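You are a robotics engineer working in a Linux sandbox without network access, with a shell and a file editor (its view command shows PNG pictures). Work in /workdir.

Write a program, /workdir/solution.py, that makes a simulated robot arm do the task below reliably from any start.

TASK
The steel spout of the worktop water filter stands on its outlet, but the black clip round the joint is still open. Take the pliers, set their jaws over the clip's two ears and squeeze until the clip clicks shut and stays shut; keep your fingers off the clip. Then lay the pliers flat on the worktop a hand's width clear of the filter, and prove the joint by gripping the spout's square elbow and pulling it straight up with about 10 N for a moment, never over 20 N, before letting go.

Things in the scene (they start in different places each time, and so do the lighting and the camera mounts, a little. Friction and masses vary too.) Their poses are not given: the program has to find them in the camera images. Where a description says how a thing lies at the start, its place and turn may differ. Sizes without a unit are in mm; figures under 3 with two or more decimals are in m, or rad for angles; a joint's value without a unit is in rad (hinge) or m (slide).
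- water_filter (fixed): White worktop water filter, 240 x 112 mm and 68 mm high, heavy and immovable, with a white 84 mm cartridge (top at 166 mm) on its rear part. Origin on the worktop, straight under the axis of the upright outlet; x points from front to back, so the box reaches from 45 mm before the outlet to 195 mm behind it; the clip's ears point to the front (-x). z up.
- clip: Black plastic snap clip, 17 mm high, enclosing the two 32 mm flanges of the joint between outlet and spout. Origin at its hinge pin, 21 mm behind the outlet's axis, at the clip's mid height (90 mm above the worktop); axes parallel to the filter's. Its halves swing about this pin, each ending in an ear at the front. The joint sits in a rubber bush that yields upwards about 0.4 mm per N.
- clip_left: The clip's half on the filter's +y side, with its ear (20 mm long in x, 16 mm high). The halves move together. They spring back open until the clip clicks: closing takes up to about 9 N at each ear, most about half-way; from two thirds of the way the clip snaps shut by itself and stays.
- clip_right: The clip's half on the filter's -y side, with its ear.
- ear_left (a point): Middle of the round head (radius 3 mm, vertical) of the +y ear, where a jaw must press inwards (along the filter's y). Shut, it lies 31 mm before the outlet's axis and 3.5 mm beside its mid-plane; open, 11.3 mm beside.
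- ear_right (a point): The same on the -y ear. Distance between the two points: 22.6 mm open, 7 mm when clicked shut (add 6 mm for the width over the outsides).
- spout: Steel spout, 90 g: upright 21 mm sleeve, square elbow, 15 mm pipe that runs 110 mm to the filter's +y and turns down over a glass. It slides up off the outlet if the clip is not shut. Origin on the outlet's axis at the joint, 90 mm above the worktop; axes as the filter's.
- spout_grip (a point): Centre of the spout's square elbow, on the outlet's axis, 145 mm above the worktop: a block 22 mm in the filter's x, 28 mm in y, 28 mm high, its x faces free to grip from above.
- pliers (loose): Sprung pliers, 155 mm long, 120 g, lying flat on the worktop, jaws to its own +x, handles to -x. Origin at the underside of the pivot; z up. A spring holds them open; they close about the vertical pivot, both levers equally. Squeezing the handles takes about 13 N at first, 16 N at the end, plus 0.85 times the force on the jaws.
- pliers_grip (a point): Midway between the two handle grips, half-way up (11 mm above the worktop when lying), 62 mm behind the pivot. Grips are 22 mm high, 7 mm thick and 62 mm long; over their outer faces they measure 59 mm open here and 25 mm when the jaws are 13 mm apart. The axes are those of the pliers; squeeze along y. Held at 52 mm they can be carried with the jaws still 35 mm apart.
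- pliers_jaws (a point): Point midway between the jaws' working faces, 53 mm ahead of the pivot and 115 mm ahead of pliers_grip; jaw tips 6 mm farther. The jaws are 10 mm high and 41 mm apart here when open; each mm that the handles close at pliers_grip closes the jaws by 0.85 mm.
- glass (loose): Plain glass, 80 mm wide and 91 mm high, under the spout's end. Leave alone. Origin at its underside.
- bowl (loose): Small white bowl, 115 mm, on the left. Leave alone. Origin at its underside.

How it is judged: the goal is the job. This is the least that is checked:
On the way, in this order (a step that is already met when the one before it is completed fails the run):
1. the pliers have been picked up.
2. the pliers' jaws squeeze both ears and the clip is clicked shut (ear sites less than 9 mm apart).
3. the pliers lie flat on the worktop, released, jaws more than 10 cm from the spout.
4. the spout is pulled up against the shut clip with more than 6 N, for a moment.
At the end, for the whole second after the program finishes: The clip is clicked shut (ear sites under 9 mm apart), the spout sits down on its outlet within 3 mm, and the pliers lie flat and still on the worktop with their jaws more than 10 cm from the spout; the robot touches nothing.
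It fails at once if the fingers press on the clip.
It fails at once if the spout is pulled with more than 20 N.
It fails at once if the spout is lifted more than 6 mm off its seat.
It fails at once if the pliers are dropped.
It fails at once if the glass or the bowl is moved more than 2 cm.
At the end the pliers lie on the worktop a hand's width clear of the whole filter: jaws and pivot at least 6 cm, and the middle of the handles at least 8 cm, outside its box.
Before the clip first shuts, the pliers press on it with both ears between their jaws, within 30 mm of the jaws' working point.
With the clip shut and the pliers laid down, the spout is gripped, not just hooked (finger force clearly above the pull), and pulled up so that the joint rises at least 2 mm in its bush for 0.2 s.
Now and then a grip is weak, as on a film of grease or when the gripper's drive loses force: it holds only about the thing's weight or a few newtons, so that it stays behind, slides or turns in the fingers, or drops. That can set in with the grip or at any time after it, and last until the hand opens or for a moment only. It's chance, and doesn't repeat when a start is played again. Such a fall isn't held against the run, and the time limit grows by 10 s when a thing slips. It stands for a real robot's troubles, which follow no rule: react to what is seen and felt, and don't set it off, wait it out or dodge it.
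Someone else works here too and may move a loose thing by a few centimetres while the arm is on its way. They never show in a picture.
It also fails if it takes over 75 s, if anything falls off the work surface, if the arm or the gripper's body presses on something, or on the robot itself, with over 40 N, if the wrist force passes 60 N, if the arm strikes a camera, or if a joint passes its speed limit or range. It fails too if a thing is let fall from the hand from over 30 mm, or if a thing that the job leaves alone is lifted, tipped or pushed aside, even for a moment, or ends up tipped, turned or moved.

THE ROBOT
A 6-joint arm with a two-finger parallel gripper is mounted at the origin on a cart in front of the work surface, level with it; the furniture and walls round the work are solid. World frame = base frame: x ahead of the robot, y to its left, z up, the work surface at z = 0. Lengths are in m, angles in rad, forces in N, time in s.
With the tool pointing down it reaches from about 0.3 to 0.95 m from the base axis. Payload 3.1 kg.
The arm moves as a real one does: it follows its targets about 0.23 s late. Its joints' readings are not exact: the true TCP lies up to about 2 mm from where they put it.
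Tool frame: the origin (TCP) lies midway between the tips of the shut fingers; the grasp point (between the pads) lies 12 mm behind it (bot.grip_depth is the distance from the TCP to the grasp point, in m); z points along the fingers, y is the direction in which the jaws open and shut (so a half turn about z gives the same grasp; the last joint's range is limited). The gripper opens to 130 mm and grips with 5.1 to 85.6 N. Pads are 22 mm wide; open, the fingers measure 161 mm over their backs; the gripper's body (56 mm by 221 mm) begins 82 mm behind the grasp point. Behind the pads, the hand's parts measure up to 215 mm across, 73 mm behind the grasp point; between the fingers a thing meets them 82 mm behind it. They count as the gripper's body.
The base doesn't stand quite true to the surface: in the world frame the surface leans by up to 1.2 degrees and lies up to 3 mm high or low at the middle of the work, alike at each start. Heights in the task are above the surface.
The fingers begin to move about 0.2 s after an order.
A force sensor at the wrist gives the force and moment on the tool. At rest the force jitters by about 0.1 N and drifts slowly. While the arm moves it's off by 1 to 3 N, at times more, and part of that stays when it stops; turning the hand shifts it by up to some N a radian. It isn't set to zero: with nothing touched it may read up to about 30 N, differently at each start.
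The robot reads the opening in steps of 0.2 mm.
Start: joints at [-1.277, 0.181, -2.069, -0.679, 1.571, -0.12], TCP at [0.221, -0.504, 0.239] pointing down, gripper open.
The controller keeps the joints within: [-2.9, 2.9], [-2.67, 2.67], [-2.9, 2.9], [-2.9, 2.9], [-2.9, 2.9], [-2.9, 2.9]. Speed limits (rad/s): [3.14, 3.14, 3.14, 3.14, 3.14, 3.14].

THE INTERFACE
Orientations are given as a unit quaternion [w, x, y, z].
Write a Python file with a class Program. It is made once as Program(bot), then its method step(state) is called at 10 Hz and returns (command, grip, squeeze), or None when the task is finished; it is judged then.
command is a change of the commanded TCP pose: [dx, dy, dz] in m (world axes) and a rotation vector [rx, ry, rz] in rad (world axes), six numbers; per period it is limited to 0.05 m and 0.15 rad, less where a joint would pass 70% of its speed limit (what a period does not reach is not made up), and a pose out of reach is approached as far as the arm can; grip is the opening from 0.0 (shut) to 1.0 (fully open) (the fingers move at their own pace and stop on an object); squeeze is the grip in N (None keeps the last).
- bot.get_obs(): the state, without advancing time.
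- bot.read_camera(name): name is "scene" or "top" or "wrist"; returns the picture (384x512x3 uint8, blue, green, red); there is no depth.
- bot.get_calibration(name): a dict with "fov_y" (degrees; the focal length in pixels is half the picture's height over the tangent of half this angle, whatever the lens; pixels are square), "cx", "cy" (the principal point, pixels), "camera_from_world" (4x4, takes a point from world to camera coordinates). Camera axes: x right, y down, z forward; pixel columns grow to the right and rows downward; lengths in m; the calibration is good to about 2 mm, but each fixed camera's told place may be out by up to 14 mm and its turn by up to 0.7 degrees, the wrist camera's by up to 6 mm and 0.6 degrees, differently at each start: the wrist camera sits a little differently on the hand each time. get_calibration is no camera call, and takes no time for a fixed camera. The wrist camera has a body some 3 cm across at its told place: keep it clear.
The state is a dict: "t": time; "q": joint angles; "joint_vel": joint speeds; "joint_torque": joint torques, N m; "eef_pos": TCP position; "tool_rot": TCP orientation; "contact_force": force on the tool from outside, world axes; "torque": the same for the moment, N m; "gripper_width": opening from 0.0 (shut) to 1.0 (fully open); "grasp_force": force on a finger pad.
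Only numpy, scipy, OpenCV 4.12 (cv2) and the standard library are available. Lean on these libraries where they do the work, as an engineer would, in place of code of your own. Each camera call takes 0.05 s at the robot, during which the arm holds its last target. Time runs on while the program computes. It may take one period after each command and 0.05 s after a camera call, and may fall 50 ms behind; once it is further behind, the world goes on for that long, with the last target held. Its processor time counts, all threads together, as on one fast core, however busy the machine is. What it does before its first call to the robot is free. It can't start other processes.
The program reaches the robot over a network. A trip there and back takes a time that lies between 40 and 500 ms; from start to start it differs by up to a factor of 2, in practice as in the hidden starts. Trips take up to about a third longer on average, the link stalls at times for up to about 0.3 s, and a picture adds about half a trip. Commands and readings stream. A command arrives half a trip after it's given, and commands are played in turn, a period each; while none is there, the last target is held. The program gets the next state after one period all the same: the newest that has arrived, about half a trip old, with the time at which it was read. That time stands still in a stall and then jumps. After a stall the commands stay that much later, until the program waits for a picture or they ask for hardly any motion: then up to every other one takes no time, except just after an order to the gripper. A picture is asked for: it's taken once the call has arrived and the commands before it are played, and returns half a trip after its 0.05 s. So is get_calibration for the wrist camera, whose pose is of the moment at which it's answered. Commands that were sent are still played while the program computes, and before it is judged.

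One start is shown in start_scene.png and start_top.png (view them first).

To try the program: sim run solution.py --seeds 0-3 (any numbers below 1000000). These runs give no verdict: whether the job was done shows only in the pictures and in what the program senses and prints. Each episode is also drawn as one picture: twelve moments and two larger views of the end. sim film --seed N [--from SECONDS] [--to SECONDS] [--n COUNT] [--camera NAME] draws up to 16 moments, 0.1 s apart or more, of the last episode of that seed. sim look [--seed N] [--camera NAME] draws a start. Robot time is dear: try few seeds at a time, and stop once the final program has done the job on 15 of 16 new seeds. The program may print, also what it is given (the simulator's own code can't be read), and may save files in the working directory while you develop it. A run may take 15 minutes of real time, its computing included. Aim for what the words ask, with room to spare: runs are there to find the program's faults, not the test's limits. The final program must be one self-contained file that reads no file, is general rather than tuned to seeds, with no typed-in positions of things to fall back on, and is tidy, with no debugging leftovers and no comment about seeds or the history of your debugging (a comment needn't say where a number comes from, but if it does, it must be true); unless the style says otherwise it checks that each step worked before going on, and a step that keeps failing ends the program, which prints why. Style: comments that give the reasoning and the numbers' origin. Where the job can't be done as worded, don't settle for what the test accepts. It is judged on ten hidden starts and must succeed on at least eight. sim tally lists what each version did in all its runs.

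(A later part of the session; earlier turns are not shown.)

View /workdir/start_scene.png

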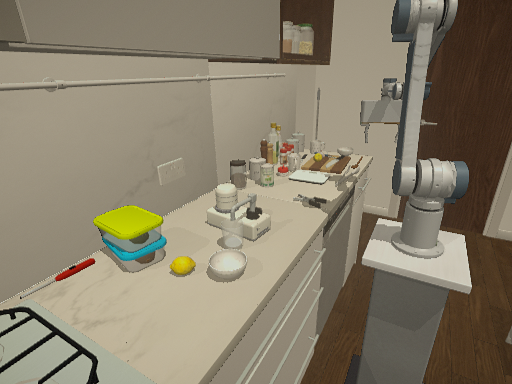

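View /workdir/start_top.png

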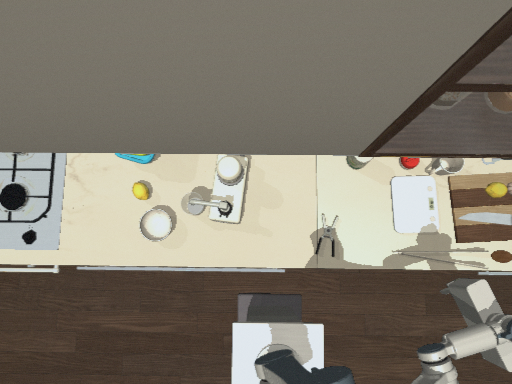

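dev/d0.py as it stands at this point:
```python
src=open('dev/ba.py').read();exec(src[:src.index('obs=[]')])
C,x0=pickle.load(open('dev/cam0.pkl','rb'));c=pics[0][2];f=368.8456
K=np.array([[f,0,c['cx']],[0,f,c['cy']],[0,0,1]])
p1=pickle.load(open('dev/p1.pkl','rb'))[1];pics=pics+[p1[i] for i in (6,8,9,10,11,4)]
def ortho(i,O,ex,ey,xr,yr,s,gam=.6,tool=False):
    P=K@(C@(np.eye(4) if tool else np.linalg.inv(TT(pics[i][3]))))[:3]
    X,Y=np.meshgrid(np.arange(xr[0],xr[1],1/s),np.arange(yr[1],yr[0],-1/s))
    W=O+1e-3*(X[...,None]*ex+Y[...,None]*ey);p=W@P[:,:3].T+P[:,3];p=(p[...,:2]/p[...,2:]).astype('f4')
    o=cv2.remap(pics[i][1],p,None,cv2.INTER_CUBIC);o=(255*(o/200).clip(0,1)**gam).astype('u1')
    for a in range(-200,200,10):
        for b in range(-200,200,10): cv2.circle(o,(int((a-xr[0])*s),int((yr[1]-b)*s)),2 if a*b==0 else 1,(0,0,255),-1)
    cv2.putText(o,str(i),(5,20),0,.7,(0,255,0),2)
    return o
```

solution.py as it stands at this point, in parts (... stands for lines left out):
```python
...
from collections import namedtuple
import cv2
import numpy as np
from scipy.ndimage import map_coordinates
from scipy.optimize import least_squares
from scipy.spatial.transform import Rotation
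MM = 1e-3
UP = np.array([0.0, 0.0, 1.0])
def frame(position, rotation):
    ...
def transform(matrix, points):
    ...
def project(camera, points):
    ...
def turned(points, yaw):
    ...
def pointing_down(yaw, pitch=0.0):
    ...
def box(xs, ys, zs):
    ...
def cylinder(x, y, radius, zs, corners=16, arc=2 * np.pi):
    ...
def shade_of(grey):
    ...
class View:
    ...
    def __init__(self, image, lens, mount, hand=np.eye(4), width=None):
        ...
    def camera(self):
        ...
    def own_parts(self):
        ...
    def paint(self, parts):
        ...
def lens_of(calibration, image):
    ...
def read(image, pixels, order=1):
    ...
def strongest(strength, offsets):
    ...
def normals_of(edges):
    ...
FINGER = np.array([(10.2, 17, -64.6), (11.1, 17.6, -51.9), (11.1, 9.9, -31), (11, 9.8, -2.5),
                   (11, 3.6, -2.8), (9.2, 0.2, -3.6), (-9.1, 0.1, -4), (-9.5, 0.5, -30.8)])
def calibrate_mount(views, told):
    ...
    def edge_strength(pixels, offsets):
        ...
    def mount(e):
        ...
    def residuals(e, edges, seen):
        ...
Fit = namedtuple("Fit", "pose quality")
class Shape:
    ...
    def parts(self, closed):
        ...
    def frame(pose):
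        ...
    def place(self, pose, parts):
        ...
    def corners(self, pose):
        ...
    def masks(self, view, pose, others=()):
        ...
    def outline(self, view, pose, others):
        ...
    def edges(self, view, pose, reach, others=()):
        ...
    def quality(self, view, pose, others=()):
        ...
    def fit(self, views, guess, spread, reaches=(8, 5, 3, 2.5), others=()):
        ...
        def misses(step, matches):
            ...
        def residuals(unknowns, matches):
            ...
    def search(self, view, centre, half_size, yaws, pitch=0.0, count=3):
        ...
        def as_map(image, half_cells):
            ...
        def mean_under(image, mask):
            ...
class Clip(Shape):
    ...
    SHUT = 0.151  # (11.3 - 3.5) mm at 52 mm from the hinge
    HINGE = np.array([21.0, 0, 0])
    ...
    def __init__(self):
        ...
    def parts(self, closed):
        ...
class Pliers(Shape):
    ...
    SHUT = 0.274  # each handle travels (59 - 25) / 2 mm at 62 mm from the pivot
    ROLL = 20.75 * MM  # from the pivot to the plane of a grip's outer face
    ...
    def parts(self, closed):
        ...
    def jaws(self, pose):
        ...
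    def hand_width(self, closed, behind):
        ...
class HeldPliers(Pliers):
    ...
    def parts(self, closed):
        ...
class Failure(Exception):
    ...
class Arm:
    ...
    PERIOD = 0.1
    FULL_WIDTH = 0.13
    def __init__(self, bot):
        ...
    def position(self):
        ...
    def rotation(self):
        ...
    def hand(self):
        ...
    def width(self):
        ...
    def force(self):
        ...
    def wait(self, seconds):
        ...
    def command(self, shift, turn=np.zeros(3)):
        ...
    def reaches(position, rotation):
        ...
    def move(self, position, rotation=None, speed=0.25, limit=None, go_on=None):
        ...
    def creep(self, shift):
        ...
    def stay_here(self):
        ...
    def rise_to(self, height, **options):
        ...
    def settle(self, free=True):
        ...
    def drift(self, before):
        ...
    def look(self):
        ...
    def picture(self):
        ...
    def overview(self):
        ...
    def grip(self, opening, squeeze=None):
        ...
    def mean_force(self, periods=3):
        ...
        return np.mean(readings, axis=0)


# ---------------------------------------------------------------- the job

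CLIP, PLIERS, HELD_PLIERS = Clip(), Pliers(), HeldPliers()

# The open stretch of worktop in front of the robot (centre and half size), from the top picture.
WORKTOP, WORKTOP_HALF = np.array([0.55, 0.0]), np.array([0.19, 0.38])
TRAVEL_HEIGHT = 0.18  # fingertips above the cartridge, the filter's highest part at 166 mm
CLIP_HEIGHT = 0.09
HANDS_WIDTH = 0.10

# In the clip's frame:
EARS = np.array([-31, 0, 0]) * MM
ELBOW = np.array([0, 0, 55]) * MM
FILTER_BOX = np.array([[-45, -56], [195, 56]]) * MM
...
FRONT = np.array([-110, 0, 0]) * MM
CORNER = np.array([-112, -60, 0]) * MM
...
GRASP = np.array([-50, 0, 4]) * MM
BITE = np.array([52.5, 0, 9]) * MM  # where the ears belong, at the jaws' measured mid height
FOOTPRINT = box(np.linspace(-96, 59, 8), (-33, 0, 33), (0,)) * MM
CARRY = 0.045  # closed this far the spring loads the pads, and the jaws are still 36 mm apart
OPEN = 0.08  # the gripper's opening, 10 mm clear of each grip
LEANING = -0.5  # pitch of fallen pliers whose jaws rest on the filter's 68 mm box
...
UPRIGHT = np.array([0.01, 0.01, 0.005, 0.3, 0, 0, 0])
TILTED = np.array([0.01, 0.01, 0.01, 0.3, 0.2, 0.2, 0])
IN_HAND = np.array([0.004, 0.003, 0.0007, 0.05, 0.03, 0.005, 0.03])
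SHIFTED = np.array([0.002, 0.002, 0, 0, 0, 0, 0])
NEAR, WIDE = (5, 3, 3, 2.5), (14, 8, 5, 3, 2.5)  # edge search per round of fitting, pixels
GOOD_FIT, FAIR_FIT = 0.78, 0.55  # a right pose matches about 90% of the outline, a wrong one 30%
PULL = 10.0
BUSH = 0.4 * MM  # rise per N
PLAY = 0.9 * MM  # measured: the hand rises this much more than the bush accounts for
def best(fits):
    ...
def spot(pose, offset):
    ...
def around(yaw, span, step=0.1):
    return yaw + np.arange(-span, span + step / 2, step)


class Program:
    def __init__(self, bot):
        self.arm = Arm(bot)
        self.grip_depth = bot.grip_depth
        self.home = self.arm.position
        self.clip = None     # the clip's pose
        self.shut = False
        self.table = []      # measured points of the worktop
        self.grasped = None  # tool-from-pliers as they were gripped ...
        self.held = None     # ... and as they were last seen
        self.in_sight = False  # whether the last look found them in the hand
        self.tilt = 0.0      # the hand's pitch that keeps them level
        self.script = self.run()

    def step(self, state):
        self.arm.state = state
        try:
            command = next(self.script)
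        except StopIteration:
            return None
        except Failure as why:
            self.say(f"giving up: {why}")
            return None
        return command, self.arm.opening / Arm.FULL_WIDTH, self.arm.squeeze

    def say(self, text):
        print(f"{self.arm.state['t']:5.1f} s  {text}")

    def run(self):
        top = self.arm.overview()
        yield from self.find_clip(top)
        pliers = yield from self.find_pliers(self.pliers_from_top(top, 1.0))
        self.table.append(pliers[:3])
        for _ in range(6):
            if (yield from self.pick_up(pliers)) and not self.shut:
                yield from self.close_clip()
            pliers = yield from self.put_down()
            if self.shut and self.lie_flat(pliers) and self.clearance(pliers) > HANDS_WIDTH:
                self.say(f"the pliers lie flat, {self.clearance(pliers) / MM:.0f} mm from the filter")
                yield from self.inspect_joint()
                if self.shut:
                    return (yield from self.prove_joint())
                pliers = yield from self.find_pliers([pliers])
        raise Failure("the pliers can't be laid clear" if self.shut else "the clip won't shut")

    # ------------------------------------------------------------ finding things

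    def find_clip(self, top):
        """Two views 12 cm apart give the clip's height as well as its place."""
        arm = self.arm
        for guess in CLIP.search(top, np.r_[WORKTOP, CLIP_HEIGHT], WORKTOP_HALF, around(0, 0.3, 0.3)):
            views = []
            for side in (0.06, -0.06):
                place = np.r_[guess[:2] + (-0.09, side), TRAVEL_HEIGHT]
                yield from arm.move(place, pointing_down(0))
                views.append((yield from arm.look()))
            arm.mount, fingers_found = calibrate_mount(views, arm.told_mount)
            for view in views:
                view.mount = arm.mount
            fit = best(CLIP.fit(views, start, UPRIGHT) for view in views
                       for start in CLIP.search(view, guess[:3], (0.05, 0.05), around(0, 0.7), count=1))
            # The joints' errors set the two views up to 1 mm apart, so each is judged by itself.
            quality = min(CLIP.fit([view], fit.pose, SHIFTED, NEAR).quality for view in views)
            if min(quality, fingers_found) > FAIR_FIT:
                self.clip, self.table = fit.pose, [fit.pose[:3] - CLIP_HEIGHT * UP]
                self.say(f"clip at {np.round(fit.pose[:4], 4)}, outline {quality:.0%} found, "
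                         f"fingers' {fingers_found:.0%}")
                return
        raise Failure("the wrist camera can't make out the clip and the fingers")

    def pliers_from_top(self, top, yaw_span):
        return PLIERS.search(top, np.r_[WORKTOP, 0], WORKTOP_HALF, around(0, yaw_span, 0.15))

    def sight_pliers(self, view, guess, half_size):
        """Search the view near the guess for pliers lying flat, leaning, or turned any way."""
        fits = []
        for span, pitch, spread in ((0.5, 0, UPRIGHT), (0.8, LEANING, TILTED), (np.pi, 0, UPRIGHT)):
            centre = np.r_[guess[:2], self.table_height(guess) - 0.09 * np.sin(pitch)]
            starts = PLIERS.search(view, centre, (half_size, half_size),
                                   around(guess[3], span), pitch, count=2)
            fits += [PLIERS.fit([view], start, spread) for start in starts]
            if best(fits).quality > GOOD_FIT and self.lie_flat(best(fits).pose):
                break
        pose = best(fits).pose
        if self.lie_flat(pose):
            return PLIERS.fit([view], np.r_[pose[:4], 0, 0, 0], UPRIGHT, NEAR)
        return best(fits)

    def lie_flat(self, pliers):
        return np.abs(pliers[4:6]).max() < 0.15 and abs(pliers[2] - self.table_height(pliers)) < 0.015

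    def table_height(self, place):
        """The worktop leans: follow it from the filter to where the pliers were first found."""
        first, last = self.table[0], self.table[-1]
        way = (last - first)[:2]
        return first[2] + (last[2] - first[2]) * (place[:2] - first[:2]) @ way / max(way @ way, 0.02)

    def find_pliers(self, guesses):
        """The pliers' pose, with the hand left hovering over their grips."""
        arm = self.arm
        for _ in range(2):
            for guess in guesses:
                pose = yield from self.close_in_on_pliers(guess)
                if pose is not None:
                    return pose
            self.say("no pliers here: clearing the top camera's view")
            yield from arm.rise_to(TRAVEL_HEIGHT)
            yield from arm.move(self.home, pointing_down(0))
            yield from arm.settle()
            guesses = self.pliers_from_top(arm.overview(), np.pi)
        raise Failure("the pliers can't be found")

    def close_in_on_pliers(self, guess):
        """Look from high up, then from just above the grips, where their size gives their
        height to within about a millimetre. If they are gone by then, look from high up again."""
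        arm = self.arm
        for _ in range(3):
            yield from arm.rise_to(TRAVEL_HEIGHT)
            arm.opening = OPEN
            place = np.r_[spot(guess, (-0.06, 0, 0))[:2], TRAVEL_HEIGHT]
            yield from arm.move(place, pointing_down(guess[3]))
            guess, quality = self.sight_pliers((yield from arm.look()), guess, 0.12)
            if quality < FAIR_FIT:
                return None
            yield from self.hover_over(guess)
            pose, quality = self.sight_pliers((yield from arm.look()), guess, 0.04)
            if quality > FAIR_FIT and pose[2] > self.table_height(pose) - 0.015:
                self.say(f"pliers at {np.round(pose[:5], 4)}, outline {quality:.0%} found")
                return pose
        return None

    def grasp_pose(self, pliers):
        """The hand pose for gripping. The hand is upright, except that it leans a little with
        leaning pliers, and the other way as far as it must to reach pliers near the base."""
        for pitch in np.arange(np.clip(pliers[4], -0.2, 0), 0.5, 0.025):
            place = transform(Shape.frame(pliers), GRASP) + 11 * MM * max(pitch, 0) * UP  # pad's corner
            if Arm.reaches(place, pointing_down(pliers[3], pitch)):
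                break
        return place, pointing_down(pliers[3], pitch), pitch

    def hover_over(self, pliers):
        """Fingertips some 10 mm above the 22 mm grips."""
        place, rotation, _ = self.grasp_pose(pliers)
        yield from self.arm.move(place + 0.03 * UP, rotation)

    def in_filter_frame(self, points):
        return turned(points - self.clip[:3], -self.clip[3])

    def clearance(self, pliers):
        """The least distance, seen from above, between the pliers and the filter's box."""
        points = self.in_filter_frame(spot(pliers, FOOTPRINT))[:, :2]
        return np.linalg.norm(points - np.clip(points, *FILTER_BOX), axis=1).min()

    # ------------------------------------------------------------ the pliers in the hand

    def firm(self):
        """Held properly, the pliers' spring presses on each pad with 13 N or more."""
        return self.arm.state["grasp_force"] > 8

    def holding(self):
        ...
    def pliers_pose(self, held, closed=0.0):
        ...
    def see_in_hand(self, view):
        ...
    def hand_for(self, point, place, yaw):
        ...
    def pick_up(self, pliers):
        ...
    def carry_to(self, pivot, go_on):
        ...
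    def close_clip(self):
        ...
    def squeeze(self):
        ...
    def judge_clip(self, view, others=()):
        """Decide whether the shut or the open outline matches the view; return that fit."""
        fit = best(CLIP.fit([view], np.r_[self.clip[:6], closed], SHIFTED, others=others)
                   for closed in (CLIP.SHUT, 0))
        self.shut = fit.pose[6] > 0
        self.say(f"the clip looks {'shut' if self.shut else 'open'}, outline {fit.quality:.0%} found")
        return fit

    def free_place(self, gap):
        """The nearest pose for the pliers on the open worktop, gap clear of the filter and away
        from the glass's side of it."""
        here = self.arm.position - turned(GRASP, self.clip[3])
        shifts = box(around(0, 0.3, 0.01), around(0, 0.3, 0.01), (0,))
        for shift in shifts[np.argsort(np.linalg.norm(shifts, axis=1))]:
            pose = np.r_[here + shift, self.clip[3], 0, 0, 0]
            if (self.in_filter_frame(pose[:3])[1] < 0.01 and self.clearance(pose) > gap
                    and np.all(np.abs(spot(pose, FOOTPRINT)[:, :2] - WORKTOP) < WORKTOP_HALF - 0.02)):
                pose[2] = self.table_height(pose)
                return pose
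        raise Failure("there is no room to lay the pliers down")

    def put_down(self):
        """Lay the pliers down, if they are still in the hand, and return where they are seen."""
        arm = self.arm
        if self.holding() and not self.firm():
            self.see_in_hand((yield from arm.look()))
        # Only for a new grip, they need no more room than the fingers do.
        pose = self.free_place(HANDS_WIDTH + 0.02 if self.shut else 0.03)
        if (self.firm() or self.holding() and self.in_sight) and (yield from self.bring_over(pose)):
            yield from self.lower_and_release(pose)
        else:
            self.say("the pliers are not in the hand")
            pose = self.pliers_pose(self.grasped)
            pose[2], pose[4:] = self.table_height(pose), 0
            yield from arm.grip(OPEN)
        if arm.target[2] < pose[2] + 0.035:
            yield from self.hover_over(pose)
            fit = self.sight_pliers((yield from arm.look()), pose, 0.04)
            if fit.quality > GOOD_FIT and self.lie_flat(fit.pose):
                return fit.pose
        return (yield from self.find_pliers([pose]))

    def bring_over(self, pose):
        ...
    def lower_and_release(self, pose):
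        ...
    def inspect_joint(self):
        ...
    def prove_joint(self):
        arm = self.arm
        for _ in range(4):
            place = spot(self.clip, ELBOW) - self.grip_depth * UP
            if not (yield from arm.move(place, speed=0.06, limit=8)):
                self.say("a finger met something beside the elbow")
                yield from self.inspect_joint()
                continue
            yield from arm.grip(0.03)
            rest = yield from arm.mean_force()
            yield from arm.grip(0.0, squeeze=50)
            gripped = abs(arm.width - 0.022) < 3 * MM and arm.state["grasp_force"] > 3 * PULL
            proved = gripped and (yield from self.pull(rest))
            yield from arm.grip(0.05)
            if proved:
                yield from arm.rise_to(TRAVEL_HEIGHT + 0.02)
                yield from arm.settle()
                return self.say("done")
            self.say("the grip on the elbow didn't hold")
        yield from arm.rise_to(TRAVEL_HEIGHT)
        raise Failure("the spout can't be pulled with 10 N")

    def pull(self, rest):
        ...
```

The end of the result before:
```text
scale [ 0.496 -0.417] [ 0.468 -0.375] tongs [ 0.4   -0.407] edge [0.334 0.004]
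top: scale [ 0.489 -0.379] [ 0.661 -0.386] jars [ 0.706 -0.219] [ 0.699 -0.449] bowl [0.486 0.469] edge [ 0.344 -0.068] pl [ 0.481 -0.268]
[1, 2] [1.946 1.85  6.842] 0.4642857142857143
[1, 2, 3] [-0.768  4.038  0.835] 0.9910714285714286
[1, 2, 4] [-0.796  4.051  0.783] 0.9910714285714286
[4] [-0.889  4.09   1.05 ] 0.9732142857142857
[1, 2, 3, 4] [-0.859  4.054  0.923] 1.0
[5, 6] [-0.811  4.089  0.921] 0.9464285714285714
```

```bash
cd /workdir; python3 - <<'E'
exec(open('dev/ed.py').read())
span("# The open stretch","TRAVEL_HEIGHT =",'''# The open stretch of worktop (centre and half size), measured in the pictures: from its front
# edge to the jars at the back, and as far right as the kitchen scales.
WORKTOP, WORKTOP_HALF = np.array([0.535, -0.02]), np.array([0.195, 0.39])
''')
rep("            arm.mount, fingers_found = calibrate_mount(views, arm.told_mount)\n","            yield from self.calibrate(views)\n")
rep("if min(quality, fingers_found) > FAIR_FIT:","if quality > FAIR_FIT:")
span('                self.say(f"clip at',"    def pliers_from_top",'''                self.say(f"clip at {np.round(fit.pose[:4], 4)}, outline {quality:.0%} found")
                return
        raise Failure("the clip can't be found")

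    def calibrate(self, views):
        """The fingers don't show against the dark floor: if need be, add views over the worktop."""
        arm = self.arm
        arm.mount, found = calibrate_mount(views, arm.told_mount)
        for ahead in (0.0, 0.08):
            if found < GOOD_FIT:
                yield from arm.move(np.r_[WORKTOP + (ahead, -0.15), TRAVEL_HEIGHT])
                views = views + [(yield from arm.look())]
                arm.mount, found = calibrate_mount(views, arm.told_mount)
        if found < FAIR_FIT:
            raise Failure("the wrist camera can't make out the fingers")

''')
span("    def free_place(","    def put_down(",'''    def free_place(self, gap):
        """The nearest pose for the pliers on the open worktop, gap clear of the filter and away
        from the glass's side of it."""
        here = self.arm.position - turned(GRASP, self.clip[3])
        shifts = box(around(0, 0.3, 0.01), around(0, 0.3, 0.01), (0,))
        places = here + shifts[np.argsort(np.linalg.norm(shifts, axis=1))]
        footprints = places[:, None] + turned(FOOTPRINT, self.clip[3])
        free = (np.all(np.abs(footprints[..., :2] - WORKTOP) < WORKTOP_HALF - 0.02, axis=(1, 2))
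                & (self.distance_from_filter(footprints) > gap)
                & (self.in_filter_frame(places)[:, 1] < 0.01))
        if not free.any():
            raise Failure("there is no room to lay the pliers down")
        place = places[free][0]
        return np.r_[place[:2], self.table_height(place), self.clip[3], 0, 0, 0]

''')
span("    def clearance(","    # ------------------------------------------------------------ the pliers in",'''    def distance_from_filter(self, points):
        """The least distance, seen from above, between a set of points and the filter's box."""
        points = self.in_filter_frame(points)[..., :2]
        return np.linalg.norm(points - np.clip(points, *FILTER_BOX), axis=-1).min(axis=-1)

''')
span("            if self.shut and self.lie_flat","                yield from self.inspect_joint()",'''            gap = self.distance_from_filter(spot(pliers, FOOTPRINT))
            if self.shut and self.lie_flat(pliers) and gap > HANDS_WIDTH:
                self.say(f"the pliers lie flat, {gap / MM:.0f} mm from the filter")
''')
save()
E
cat > dev/t3.py <<'E'
exec(open('dev/v.py').read());import glob
c=pickle.load(open('dev/p1.pkl','rb'))[1][0][2]
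for s in range(24):
    im=cv2.imread(f'dev/top/{s}.png');v=View(im,lens_of(c,im),c['camera_from_world'])
    a=CLIP.search(v,np.array([.58,.05,.09]),(.17,.3),np.array([-.3,0,.3]));b=PLIERS.search(v,np.array([.56,0,0]),(.17,.42),np.arange(-.9,.91,.15))
    a2=CLIP.search(v,np.r_[WORKTOP,.09],WORKTOP_HALF,around(0,.3,.3));b2=Program.pliers_from_top(None,v,1.);b3=Program.pliers_from_top(None,v,np.pi)
    print(s,[round(float(np.linalg.norm(x[0][:2]-y[0][:2])),3) for x,y in ((a,a2),(b,b2),(b,b3))],end='; ')
E
python3 dev/t3.py; awk 'length>100{print FNR": "length}' solution.py; sed -n '/-- the arm/,$p' solution.py
```

```text
0 [0.004, 0.008, 0.0]; 1 [0.004, 0.005, 0.003]; 2 [0.003, 0.003, 0.0]; 3 [0.003, 0.007, 0.0]; 4 [0.0, 0.006, 0.0]; 5 [0.006, 0.003, 0.0]; 6 [0.0, 0.006, 0.003]; 7 [0.0, 0.003, 0.0]; 8 [0.006, 0.007, 0.0]; 9 [0.008, 0.003, 0.0]; 10 [0.002, 0.006, 0.009]; 11 [0.003, 0.002, 0.0]; 12 [0.003, 0.004, 0.0]; 13 [0.005, 0.006, 0.003]; 14 [0.003, 0.003, 0.0]; 15 [0.0, 0.003, 0.0]; 16 [0.003, 0.003, 0.0]; 17 [0.004, 0.004, 0.0]; 18 [0.003, 0.006, 0.004]; 19 [0.004, 0.004, 0.0]; 20 [0.003, 0.003, 0.0]; 21 [0.003, 0.007, 0.0]; 22 [0.002, 0.003, 0.0]; 23 [0.0, 0.005, 0.003]; 503: 101
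650: 102
660: 104
700: 102
706: 101
746: 104
788: 101
789: 109
804: 101
810: 101
830: 101
835: 103
902: 102
978: 105
# ---------------------------------------------------------------- the arm

class Failure(Exception):
    """A step keeps failing: the program ends."""


class Arm:
    """Motions and readings. Each generator yields one pose change per control period."""
    PERIOD = 0.1
    FULL_WIDTH = 0.13

    def __init__(self, bot):
        self.bot = bot
        self.state = bot.get_obs()
        self.calibration = bot.get_calibration("wrist")
        self.mount = self.told_mount = np.array(self.calibration["camera_from_world"]) @ self.hand
        self.target, self.aim = self.position, self.rotation
        self.opening, self.squeeze = self.FULL_WIDTH, 30.0

    @property
    def position(self):
        return np.array(self.state["eef_pos"])

    @property
    def rotation(self):
        return Rotation.from_quat(np.roll(self.state["tool_rot"], -1))

    @property
    def hand(self):
        return frame(self.position, self.rotation)

    @property
    def width(self):
        return self.state["gripper_width"] * self.FULL_WIDTH

    @property
    def force(self):
        return np.array(self.state["contact_force"])

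    def wait(self, seconds):
        for _ in range(round(seconds / self.PERIOD)):
            yield np.zeros(6)

    def command(self, shift, turn=np.zeros(3)):
        self.target, self.aim = self.target + shift, Rotation.from_rotvec(turn) * self.aim
        return np.r_[shift, turn]

    @staticmethod
    def reaches(position, rotation):
        """Whether a pose is far enough from the base for the elbow not to meet its stop.

        The link lengths were fitted to the arm's readings. At the stop, joint 4 is 155 mm
        from the shoulder.
        """
        fingers = rotation.apply(UP)
        wrist = position - 0.2446 * fingers
        radius = np.linalg.norm(wrist[:2])
        lean = np.arctan2(fingers[:2] @ wrist[:2] / radius, -fingers[2])
        return np.hypot(np.sqrt(radius ** 2 - 0.066 ** 2) - 0.19 * np.cos(lean),
                        wrist[2] - 0.19 * np.sin(lean) - 0.2408) > 0.164

    def move(self, position, rotation=None, speed=0.25, limit=None, go_on=None):
        """Go straight, starting and stopping smoothly. Stop and return False if the force
        changes by more than limit, or if go_on() turns false."""
        rotation = self.aim if rotation is None else rotation
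        while not self.reaches(position, rotation):
            position = position + 2 * MM * UP
        shift, turn = position - self.target, (rotation * self.aim.inv()).as_rotvec()
        distance, angle = np.linalg.norm(shift), np.linalg.norm(turn)
        # The square roots bound the acceleration: brisk short moves leave the arm swaying.
        duration = max(distance / speed, angle / 0.8, 2.5 * distance ** 0.5, angle ** 0.5, 0.2)
        phase = np.linspace(0, np.pi, int(np.ceil(duration / self.PERIOD)) + 1)
        rest = self.force
        # The arm lags, so a guarded move is watched for three periods more.
        for share in np.r_[np.diff(-np.cos(phase) / 2), np.zeros(3 if limit else 0)]:
            yield self.command(share * shift, share * turn)
            if limit and np.linalg.norm(self.force - rest) > limit:
                yield from self.stay_here()
                return False
            if go_on and not go_on():
                return False
        return True

    def creep(self, shift):
        """Feel the way at 5 mm/s; return False on a touch. Against the worktop the arm is as
        stiff as 10 N/mm, and it runs on for some 0.4 s."""
        periods = round(np.linalg.norm(shift) / (0.5 * MM))
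        rest = self.force
        for _ in range(periods):
            yield self.command(shift / periods)
            if np.linalg.norm(self.force - rest) > 2.5:
                yield from self.stay_here()
                return False
        return True

    def stay_here(self):
        """Take back what the command has run ahead of the arm, so that it stops pushing."""
        back = self.position - self.target
        periods = int(np.linalg.norm(back) / 0.04) + 1
        for _ in range(periods):
            yield self.command(back / periods)

    def rise_to(self, height, **options):
        if height < self.target[2] + MM:
            return True
        return (yield from self.move(np.r_[self.target[:2], height], **options))

    def settle(self, free=True):
        """Wait until the arm is still. In free air, its pose is then the commanded one."""
        yield from self.wait(0.3)
        calm = 0
        for _ in range(25):
            before, then = self.hand, self.state["t"]
            yield np.zeros(6)
            if self.state["t"] > then:
                calm = calm + 1 if self.drift(before) < 4 * MM * (self.state["t"] - then) else 0
            if calm >= (1 if np.linalg.norm(self.position - self.target) < 0.7 * MM else 5):
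                break
        if free and calm > 1:
            self.target, self.aim = self.position, self.rotation

    def drift(self, before):
        """How far the TCP, or the spot 10 cm ahead of it, has moved since the pose `before`."""
        probes = np.array([[0, 0, 0], [0.1, 0, 0]])
        return np.linalg.norm(transform(self.hand, probes) - transform(before, probes), axis=1).max()

    def look(self):
        """A wrist picture with the arm still, so that the pose read belongs to the picture."""
        yield from self.settle()
        return self.picture()

    def picture(self):
        for _ in range(5):
            before = self.hand
            image = self.bot.read_camera("wrist")
            self.state = self.bot.get_obs()
            if self.drift(before) < 0.4 * MM:
                break
        return View(image, lens_of(self.calibration, image), self.mount, self.hand, self.width)

    def overview(self):
        image, calibration = self.bot.read_camera("top"), self.bot.get_calibration("top")
        return View(image, lens_of(calibration, image), np.array(calibration["camera_from_world"]))

    def grip(self, opening, squeeze=None):
        """Order an opening and wait until the fingers have stopped."""
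        self.opening, self.squeeze = opening, squeeze or self.squeeze
        yield from self.wait(0.4)
        calm = 0
        for _ in range(25):
            before, then = self.width, self.state["t"]
            yield np.zeros(6)
            if self.state["t"] > then:
                calm = calm + 1 if abs(self.width - before) < 0.3 * MM else 0
            if calm >= (1 if abs(self.width - opening) < MM else 3):
                break

    def mean_force(self, periods=3):
        readings = []
        for _ in range(periods):
            yield np.zeros(6)
            readings.append(self.force)
        return np.mean(readings, axis=0)


# ---------------------------------------------------------------- the job

CLIP, PLIERS, HELD_PLIERS = Clip(), Pliers(), HeldPliers()

# The open stretch of worktop (centre and half size), measured in the pictures: from its front
# edge to the jars at the back, and as far right as the kitchen scales.
WORKTOP, WORKTOP_HALF = np.array([0.535, -0.02]), np.array([0.195, 0.39])
TRAVEL_HEIGHT = 0.18  # fingertips above the cartridge, the filter's highest part at 166 mm
CLIP_HEIGHT = 0.09
HANDS_WIDTH = 0.10

# In the clip's frame:
EARS = np.array([-31, 0, 0]) * MM
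ELBOW = np.array([0, 0, 55]) * MM
FILTER_BOX = np.array([[-45, -56], [195, 56]]) * MM
# Places for the pliers' pivot: before the clip with the jaws short of the box, and to the right
# of that, from where the way past the clip is free. The glass is on the left.
FRONT = np.array([-110, 0, 0]) * MM
CORNER = np.array([-112, -60, 0]) * MM

# In the pliers' frame. GRASP is the TCP's place: ahead of the grips' middle, which keeps the
# jaws and ears in the wrist picture and shortens the lever of the pliers' weight.
GRASP = np.array([-50, 0, 4]) * MM
BITE = np.array([52.5, 0, 9]) * MM  # where the ears belong, at the jaws' measured mid height
FOOTPRINT = box(np.linspace(-96, 59, 8), (-33, 0, 33), (0,)) * MM
CARRY = 0.045  # closed this far the spring loads the pads, and the jaws are still 36 mm apart
OPEN = 0.08  # the gripper's opening, 10 mm clear of each grip
LEANING = -0.5  # pitch of fallen pliers whose jaws rest on the filter's 68 mm box

# How far a first guess may be out, for Shape.fit.
UPRIGHT = np.array([0.01, 0.01, 0.005, 0.3, 0, 0, 0])
TILTED = np.array([0.01, 0.01, 0.01, 0.3, 0.2, 0.2, 0])
IN_HAND = np.array([0.004, 0.003, 0.0007, 0.05, 0.03, 0.005, 0.03])
SHIFTED = np.array([0.002, 0.002, 0, 0, 0, 0, 0])
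NEAR, WIDE = (5, 3, 3, 2.5), (14, 8, 5, 3, 2.5)  # edge search per round of fitting, pixels
GOOD_FIT, FAIR_FIT = 0.78, 0.55  # a right pose matches about 90% of the outline, a wrong one 30%

PULL = 10.0
BUSH = 0.4 * MM  # rise per N
PLAY = 0.9 * MM  # measured: the hand rises this much more than the bush accounts for


def best(fits):
    return max(fits, key=lambda fit: fit.quality)


def spot(pose, offset):
    """The world point at an offset from a thing, the offset turned by the thing's yaw."""
    return pose[:3] + turned(offset, pose[3])


def around(yaw, span, step=0.1):
    return yaw + np.arange(-span, span + step / 2, step)


class Program:
    def __init__(self, bot):
        self.arm = Arm(bot)
        self.grip_depth = bot.grip_depth
        self.home = self.arm.position
        self.clip = None     # the clip's pose
        self.shut = False
        self.table = []      # measured points of the worktop
        self.grasped = None  # tool-from-pliers as they were gripped ...
        self.held = None     # ... and as they were last seen
        self.in_sight = False  # whether the last look found them in the hand
        self.tilt = 0.0      # the hand's pitch that keeps them level
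        self.script = self.run()

    def step(self, state):
        self.arm.state = state
        try:
            command = next(self.script)
        except StopIteration:
            return None
        except Failure as why:
            self.say(f"giving up: {why}")
            return None
        return command, self.arm.opening / Arm.FULL_WIDTH, self.arm.squeeze

    def say(self, text):
        print(f"{self.arm.state['t']:5.1f} s  {text}")

    def run(self):
        top = self.arm.overview()
        yield from self.find_clip(top)
        pliers = yield from self.find_pliers(self.pliers_from_top(top, 1.0))
        self.table.append(pliers[:3])
        for _ in range(6):
            if (yield from self.pick_up(pliers)) and not self.shut:
                yield from self.close_clip()
            pliers = yield from self.put_down()
            gap = self.distance_from_filter(spot(pliers, FOOTPRINT))
            if self.shut and self.lie_flat(pliers) and gap > HANDS_WIDTH:
                self.say(f"the pliers lie flat, {gap / MM:.0f} mm from the filter")
                yield from self.inspect_joint()
                if self.shut:
                    return (yield from self.prove_joint())
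                pliers = yield from self.find_pliers([pliers])
        raise Failure("the pliers can't be laid clear" if self.shut else "the clip won't shut")

    # ------------------------------------------------------------ finding things

    def find_clip(self, top):
        """Two views 12 cm apart give the clip's height as well as its place."""
        arm = self.arm
        for guess in CLIP.search(top, np.r_[WORKTOP, CLIP_HEIGHT], WORKTOP_HALF, around(0, 0.3, 0.3)):
            views = []
            for side in (0.06, -0.06):
                place = np.r_[guess[:2] + (-0.09, side), TRAVEL_HEIGHT]
                yield from arm.move(place, pointing_down(0))
                views.append((yield from arm.look()))
            yield from self.calibrate(views)
            for view in views:
                view.mount = arm.mount
            fit = best(CLIP.fit(views, start, UPRIGHT) for view in views
                       for start in CLIP.search(view, guess[:3], (0.05, 0.05), around(0, 0.7), count=1))
            # The joints' errors set the two views up to 1 mm apart, so each is judged by itself.
            quality = min(CLIP.fit([view], fit.pose, SHIFTED, NEAR).quality for view in views)
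            if quality > FAIR_FIT:
                self.clip, self.table = fit.pose, [fit.pose[:3] - CLIP_HEIGHT * UP]
                self.say(f"clip at {np.round(fit.pose[:4], 4)}, outline {quality:.0%} found")
                return
        raise Failure("the clip can't be found")

    def calibrate(self, views):
        """The fingers don't show against the dark floor: if need be, add views over the worktop."""
        arm = self.arm
        arm.mount, found = calibrate_mount(views, arm.told_mount)
        for ahead in (0.0, 0.08):
            if found < GOOD_FIT:
                yield from arm.move(np.r_[WORKTOP + (ahead, -0.15), TRAVEL_HEIGHT])
                views = views + [(yield from arm.look())]
                arm.mount, found = calibrate_mount(views, arm.told_mount)
        if found < FAIR_FIT:
            raise Failure("the wrist camera can't make out the fingers")

    def pliers_from_top(self, top, yaw_span):
        return PLIERS.search(top, np.r_[WORKTOP, 0], WORKTOP_HALF, around(0, yaw_span, 0.15))

    def sight_pliers(self, view, guess, half_size):
        """Search the view near the guess for pliers lying flat, leaning, or turned any way."""
        fits = []
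        for span, pitch, spread in ((0.5, 0, UPRIGHT), (0.8, LEANING, TILTED), (np.pi, 0, UPRIGHT)):
            centre = np.r_[guess[:2], self.table_height(guess) - 0.09 * np.sin(pitch)]
            starts = PLIERS.search(view, centre, (half_size, half_size),
                                   around(guess[3], span), pitch, count=2)
            fits += [PLIERS.fit([view], start, spread) for start in starts]
            if best(fits).quality > GOOD_FIT and self.lie_flat(best(fits).pose):
                break
        pose = best(fits).pose
        if self.lie_flat(pose):
            return PLIERS.fit([view], np.r_[pose[:4], 0, 0, 0], UPRIGHT, NEAR)
        return best(fits)

    def lie_flat(self, pliers):
        return np.abs(pliers[4:6]).max() < 0.15 and abs(pliers[2] - self.table_height(pliers)) < 0.015

    def table_height(self, place):
        """The worktop leans: follow it from the filter to where the pliers were first found."""
< truncated lines 340-375 >
...         return pose
        return None

    def grasp_pose(self, pliers):
        """The hand pose for gripping. The hand is upright, except that it leans a little with
        leaning pliers, and the other way as far as it must to reach pliers near the base."""
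        for pitch in np.arange(np.clip(pliers[4], -0.2, 0), 0.5, 0.025):
            place = transform(Shape.frame(pliers), GRASP) + 11 * MM * max(pitch, 0) * UP  # pad's corner
            if Arm.reaches(place, pointing_down(pliers[3], pitch)):
                break
        return place, pointing_down(pliers[3], pitch), pitch

    def hover_over(self, pliers):
        """Fingertips some 10 mm above the 22 mm grips."""
        place, rotation, _ = self.grasp_pose(pliers)
        yield from self.arm.move(place + 0.03 * UP, rotation)

    def in_filter_frame(self, points):
        return turned(points - self.clip[:3], -self.clip[3])

    def distance_from_filter(self, points):
        """The least distance, seen from above, between a set of points and the filter's box."""
        points = self.in_filter_frame(points)[..., :2]
        return np.linalg.norm(points - np.clip(points, *FILTER_BOX), axis=-1).min(axis=-1)

    # ------------------------------------------------------------ the pliers in the hand

    def firm(self):
        """Held properly, the pliers' spring presses on each pad with 13 N or more."""
        return self.arm.state["grasp_force"] > 8

    def holding(self):
        """Something is between the pads, if only weakly held."""
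        return self.arm.state["grasp_force"] > 1.5 or self.arm.width > self.arm.opening + 2 * MM

    def pliers_pose(self, held, closed=0.0):
        matrix = self.arm.hand @ held
        return np.r_[matrix[:3, 3], Rotation.from_matrix(matrix[:3, :3]).as_euler("ZYX"), closed]

    def see_in_hand(self, view):
        """Update self.held. Returns the pliers' pose, or None if they sit too badly to be used."""
        angles = np.linspace(PLIERS.SHUT, 0, 11)
        closed = np.interp(view.width, PLIERS.hand_width(angles, -GRASP[0]), angles)
        # The grips roll forward on the pads as they close.
        pinch = GRASP - (PLIERS.ROLL * closed, 0, 0)
        fits = []
        # In a weak grip they swing down about the pads.
        for droop in (0, 0.05, 0.2, 0.4, 0.6, 0.8, 1.0):
            swing = Rotation.from_euler("y", droop)
            guess = self.pliers_pose(self.grasped @ frame(GRASP - swing.apply(pinch), swing), closed)
            fits.append(HELD_PLIERS.fit([view], guess, *((3 * IN_HAND, WIDE) if droop else (IN_HAND, NEAR))))
            if fits[-1].quality > GOOD_FIT:
                break
        pose, quality = best(fits)
        held = np.linalg.inv(view.hand) @ Shape.frame(pose)
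        slid = np.linalg.norm(transform(held, GRASP))
        self.in_sight = quality > FAIR_FIT and slid < 0.045
        if self.in_sight:
            self.held = held
            if self.firm() and slid < 0.012 and abs(pose[4]) < 0.12:
                return pose
        self.say("the pliers don't sit properly in the hand")
        return None

    def hand_for(self, point, place, yaw):
        """The hand pose that brings a point of the held pliers to a place, and turns them to yaw."""
        ahead = pointing_down(0, self.tilt).apply(self.held[:3, 0])
        rotation = pointing_down(yaw - np.arctan2(ahead[1], ahead[0]), self.tilt)
        return place - rotation.apply(transform(self.held, point)), rotation

    def pick_up(self, pliers):
        """From hovering over the pliers: grip and lift them. Returns whether they are fit to use."""
        arm = self.arm
        place, rotation, pitch = self.grasp_pose(pliers)
        self.grasped = self.held = np.linalg.inv(frame(place, rotation)) @ Shape.frame(pliers)
        self.tilt = np.clip(pitch - pliers[4], 0, 0.3)  # any more, and the elbow hides the ears
        if np.linalg.norm((place - arm.target)[:2]) > 3 * MM:
            yield from self.hover_over(pliers)
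        if not ((yield from arm.move(place + 3 * MM * UP, rotation, speed=0.035, limit=6))
                and (yield from arm.creep(-3 * MM * UP))):
            yield from arm.rise_to(arm.target[2] + 2 * MM)
            if arm.position[2] > place[2] + 5 * MM:
                self.say("a finger met something on the way down")
                return False
        arm.opening = 0.064
        yield from arm.settle()
        yield from arm.grip(PLIERS.hand_width(CARRY, -GRASP[0]), squeeze=40)
        if not self.firm():
            self.say("the grip on the pliers is weak")
            yield from arm.grip(OPEN)
            return False
        lift = 0.025 - 0.11 * np.sin(min(pliers[4], 0))  # levelling leaning pliers lowers their jaws
        yield from arm.move(arm.target + lift * UP, pointing_down(pliers[3], self.tilt))
        return self.see_in_hand((yield from arm.look())) is not None

    def carry_to(self, pivot, go_on):
        """Carry the pliers at the clip's height, round the clip, until their pivot is over a place."""
        arm = self.arm
        ends = self.in_filter_frame(np.array([self.pliers_pose(self.held)[:3], pivot]))
        right, left = ends[np.argsort(ends[:, 1])]
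        passes_clip = right[1] < CORNER[1] < left[1] and right[0] > CORNER[0]
        height, level = self.clip[2] + GRASP[2], pointing_down(self.clip[3], self.tilt)
        if not (yield from arm.rise_to(height, go_on=go_on)):
            return False
        for place in [spot(self.clip, CORNER)] * int(passes_clip) + [pivot]:
            position = np.r_[(place + turned(GRASP, self.clip[3]))[:2], height]
            if not (yield from arm.move(position, level, speed=0.2, go_on=go_on)):
                return False
        return True

    def close_clip(self):
        arm, yaw = self.arm, self.clip[3]
        if not (yield from self.carry_to(spot(self.clip, FRONT), self.firm)):
            self.say("the grip gave way")
            return
        if self.see_in_hand((yield from arm.look())) is None:
            return
        ears = spot(self.clip, EARS)
        for _ in range(4):
            if not (yield from arm.move(*self.hand_for(BITE, ears, yaw), speed=0.03, limit=6)):
                self.say("the jaws met something")
                yield from arm.move(arm.target + turned((-0.01, 0, 0), yaw))
            view = yield from arm.look()
            pliers = self.see_in_hand(view)
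            if pliers is None:
                return
            # Jaws and ears are in one picture, so the camera's errors cancel.
            clip = CLIP.fit([view], self.clip, SHIFTED, others=PLIERS.jaws(pliers))
            if clip.quality > FAIR_FIT:
                ears = spot(clip.pose, EARS)
            miss = turned(transform(Shape.frame(pliers), BITE) - ears, -yaw) / MM
            if np.any(np.abs(miss) > (1.5, 1.5, 3)):
                continue
            self.say(f"jaws over the ears, off by {np.round(miss, 1)} mm")
            yield from self.squeeze()
            view = arm.picture()
            pliers = self.see_in_hand(view)
            self.judge_clip(view, PLIERS.jaws(self.pliers_pose(self.held, CARRY)))
            if self.shut or pliers is None:
                return

    def squeeze(self):
        """Close until the shut ears stop the jaws, then open again. 40 N on the pads is half as
        much again as the click takes. The grips roll some 4 mm forward on the pads as they
        close, which the hand takes back."""
        arm = self.arm
        angles = np.linspace(CARRY, PLIERS.SHUT + 0.11, 18)
        for closed in angles:
            arm.opening = PLIERS.hand_width(closed, -GRASP[0])
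            yield arm.command(turned((-3.5 * MM / len(angles), 0, 0), self.clip[3]))
            if not self.holding():
                return (yield from arm.settle())
        yield from arm.grip(arm.opening)
        for closed in angles[-4::-2]:
            arm.opening = PLIERS.hand_width(closed, -GRASP[0])
            yield np.zeros(6)
        yield from arm.grip(arm.opening)

    def judge_clip(self, view, others=()):
        """Decide whether the shut or the open outline matches the view; return that fit."""
        fit = best(CLIP.fit([view], np.r_[self.clip[:6], closed], SHIFTED, others=others)
                   for closed in (CLIP.SHUT, 0))
        self.shut = fit.pose[6] > 0
        self.say(f"the clip looks {'shut' if self.shut else 'open'}, outline {fit.quality:.0%} found")
        return fit

    def free_place(self, gap):
        """The nearest pose for the pliers on the open worktop, gap clear of the filter and away
        from the glass's side of it."""
        here = self.arm.position - turned(GRASP, self.clip[3])
        shifts = box(around(0, 0.3, 0.01), around(0, 0.3, 0.01), (0,))
        places = here + shifts[np.argsort(np.linalg.norm(shifts, axis=1))]
        footprints = places[:, None] + turned(FOOTPRINT, self.clip[3])
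        free = (np.all(np.abs(footprints[..., :2] - WORKTOP) < WORKTOP_HALF - 0.02, axis=(1, 2))
                & (self.distance_from_filter(footprints) > gap)
                & (self.in_filter_frame(places)[:, 1] < 0.01))
        if not free.any():
            raise Failure("there is no room to lay the pliers down")
        place = places[free][0]
        return np.r_[place[:2], self.table_height(place), self.clip[3], 0, 0, 0]

    def put_down(self):
        """Lay the pliers down, if they are still in the hand, and return where they are seen."""
        arm = self.arm
        if self.holding() and not self.firm():
            self.see_in_hand((yield from arm.look()))
        # Only for a new grip, they need no more room than the fingers do.
        pose = self.free_place(HANDS_WIDTH + 0.02 if self.shut else 0.03)
        if (self.firm() or self.holding() and self.in_sight) and (yield from self.bring_over(pose)):
            yield from self.lower_and_release(pose)
        else:
            self.say("the pliers are not in the hand")
            pose = self.pliers_pose(self.grasped)
            pose[2], pose[4:] = self.table_height(pose), 0
            yield from arm.grip(OPEN)
        if arm.target[2] < pose[2] + 0.035:
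            yield from self.hover_over(pose)
            fit = self.sight_pliers((yield from arm.look()), pose, 0.04)
            if fit.quality > GOOD_FIT and self.lie_flat(fit.pose):
                return fit.pose
        return (yield from self.find_pliers([pose]))

    def bring_over(self, pose):
        """Take the pliers to above a place. Returns whether they are still in the hand."""
        arm = self.arm
        x, y, _ = self.in_filter_frame(arm.target) - GRASP
        if x > FRONT[0] and y > CORNER[1] / 2:  # the jaws are round the ears
            back = turned((FRONT[0] - x, 0, 0), self.clip[3])
            if not (yield from arm.move(arm.target + back, speed=0.05, go_on=self.holding)):
                return False
        if np.linalg.norm((spot(pose, GRASP) - arm.target)[:2]) > 0.04:
            if not (yield from self.carry_to(pose[:3], self.holding)):
                return False
            self.see_in_hand((yield from arm.look()))
        return self.holding()

    def lower_and_release(self, pose):
        """Down until the worktop is felt. It turns drooping pliers level again in the pads."""
        arm = self.arm
        slid_down = np.clip(transform(self.held, GRASP)[2], 0, 0.015)
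        place = spot(pose, GRASP) + slid_down * UP
        yield from arm.move(np.r_[place[:2], arm.target[2]], pointing_down(pose[3], self.tilt))
        level = self.in_sight and abs(self.pliers_pose(self.held)[4]) < 0.12
        if arm.target[2] > place[2] + 4 * MM:
            yield from arm.move(place + 4 * MM * UP, speed=0.08 if level else 0.03, limit=9)
        yield from arm.creep(-0.02 * UP)
        if not (level and self.firm()):  # the fingertips may be on the worktop: don't scrape it
            yield from arm.rise_to(arm.target[2] + 2 * MM)
        arm.opening = 0.062  # first let the spring open them gently
        yield from arm.wait(0.3)
        yield from arm.grip(OPEN)

    # ------------------------------------------------------------ the pull test

    def inspect_joint(self):
        """Look at the whole clip from over the elbow, with the hand turned as it will grip."""
        arm = self.arm
        yield from arm.rise_to(TRAVEL_HEIGHT)
        arm.opening = 0.05
        yield from arm.move(np.r_[self.clip[:2], TRAVEL_HEIGHT], pointing_down(self.clip[3] - np.pi / 2))
        fit = self.judge_clip((yield from arm.look()))
        if fit.quality > FAIR_FIT:
            self.clip = np.r_[fit.pose[:6], 0]

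    def prove_joint(self):
        arm = self.arm
        for _ in range(4):
            place = spot(self.clip, ELBOW) - self.grip_depth * UP
            if not (yield from arm.move(place, speed=0.06, limit=8)):
                self.say("a finger met something beside the elbow")
                yield from self.inspect_joint()
                continue
            yield from arm.grip(0.03)
            rest = yield from arm.mean_force()
            yield from arm.grip(0.0, squeeze=50)
            gripped = abs(arm.width - 0.022) < 3 * MM and arm.state["grasp_force"] > 3 * PULL
            proved = gripped and (yield from self.pull(rest))
            yield from arm.grip(0.05)
            if proved:
                yield from arm.rise_to(TRAVEL_HEIGHT + 0.02)
                yield from arm.settle()
                return self.say("done")
            self.say("the grip on the elbow didn't hold")
        yield from arm.rise_to(TRAVEL_HEIGHT)
        raise Failure("the spout can't be pulled with 10 N")

    def pull(self, rest):
        """Pull in steps, reading the force at rest after each, so that lag can't cause an
        overshoot. Then let the spout down again. Returns whether the pull was reached and held."""
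        arm = self.arm
        start, seated = arm.target, arm.position[2]
        # Friction in the joints drags the hand towards the base as it pulls: aim outwards.
        outwards = np.r_[start[:2], 0] / np.linalg.norm(start[:2])
        step, proved = (PULL * BUSH + PLAY) * UP + 1.5 * MM * outwards, False
        for _ in range(6):
            yield from arm.move(arm.target + step, speed=0.012)
            yield from arm.settle(free=False)
            force = (yield from arm.mean_force()) - rest
            pull, rise = -force[2], arm.position[2] - seated
            slid = max(rise - pull * BUSH - PLAY, 0)
            self.say(f"pull {pull:.1f} N, sideways {np.linalg.norm(force[:2]):.1f} N, "
                     f"rise {rise / MM:.1f} mm")
            proved = pull > PULL - 1
            if proved or slid > 1.5 * MM:
                break
            # Yield to the side load. The arm gives way too, so rise more than the bush will.
            step = (PULL - pull) * np.r_[0.03 * MM * force[:2], 1.2 * BUSH]
        yield from arm.move(start + slid * UP, speed=0.012)
        yield from arm.wait(0.4)
        return proved
```

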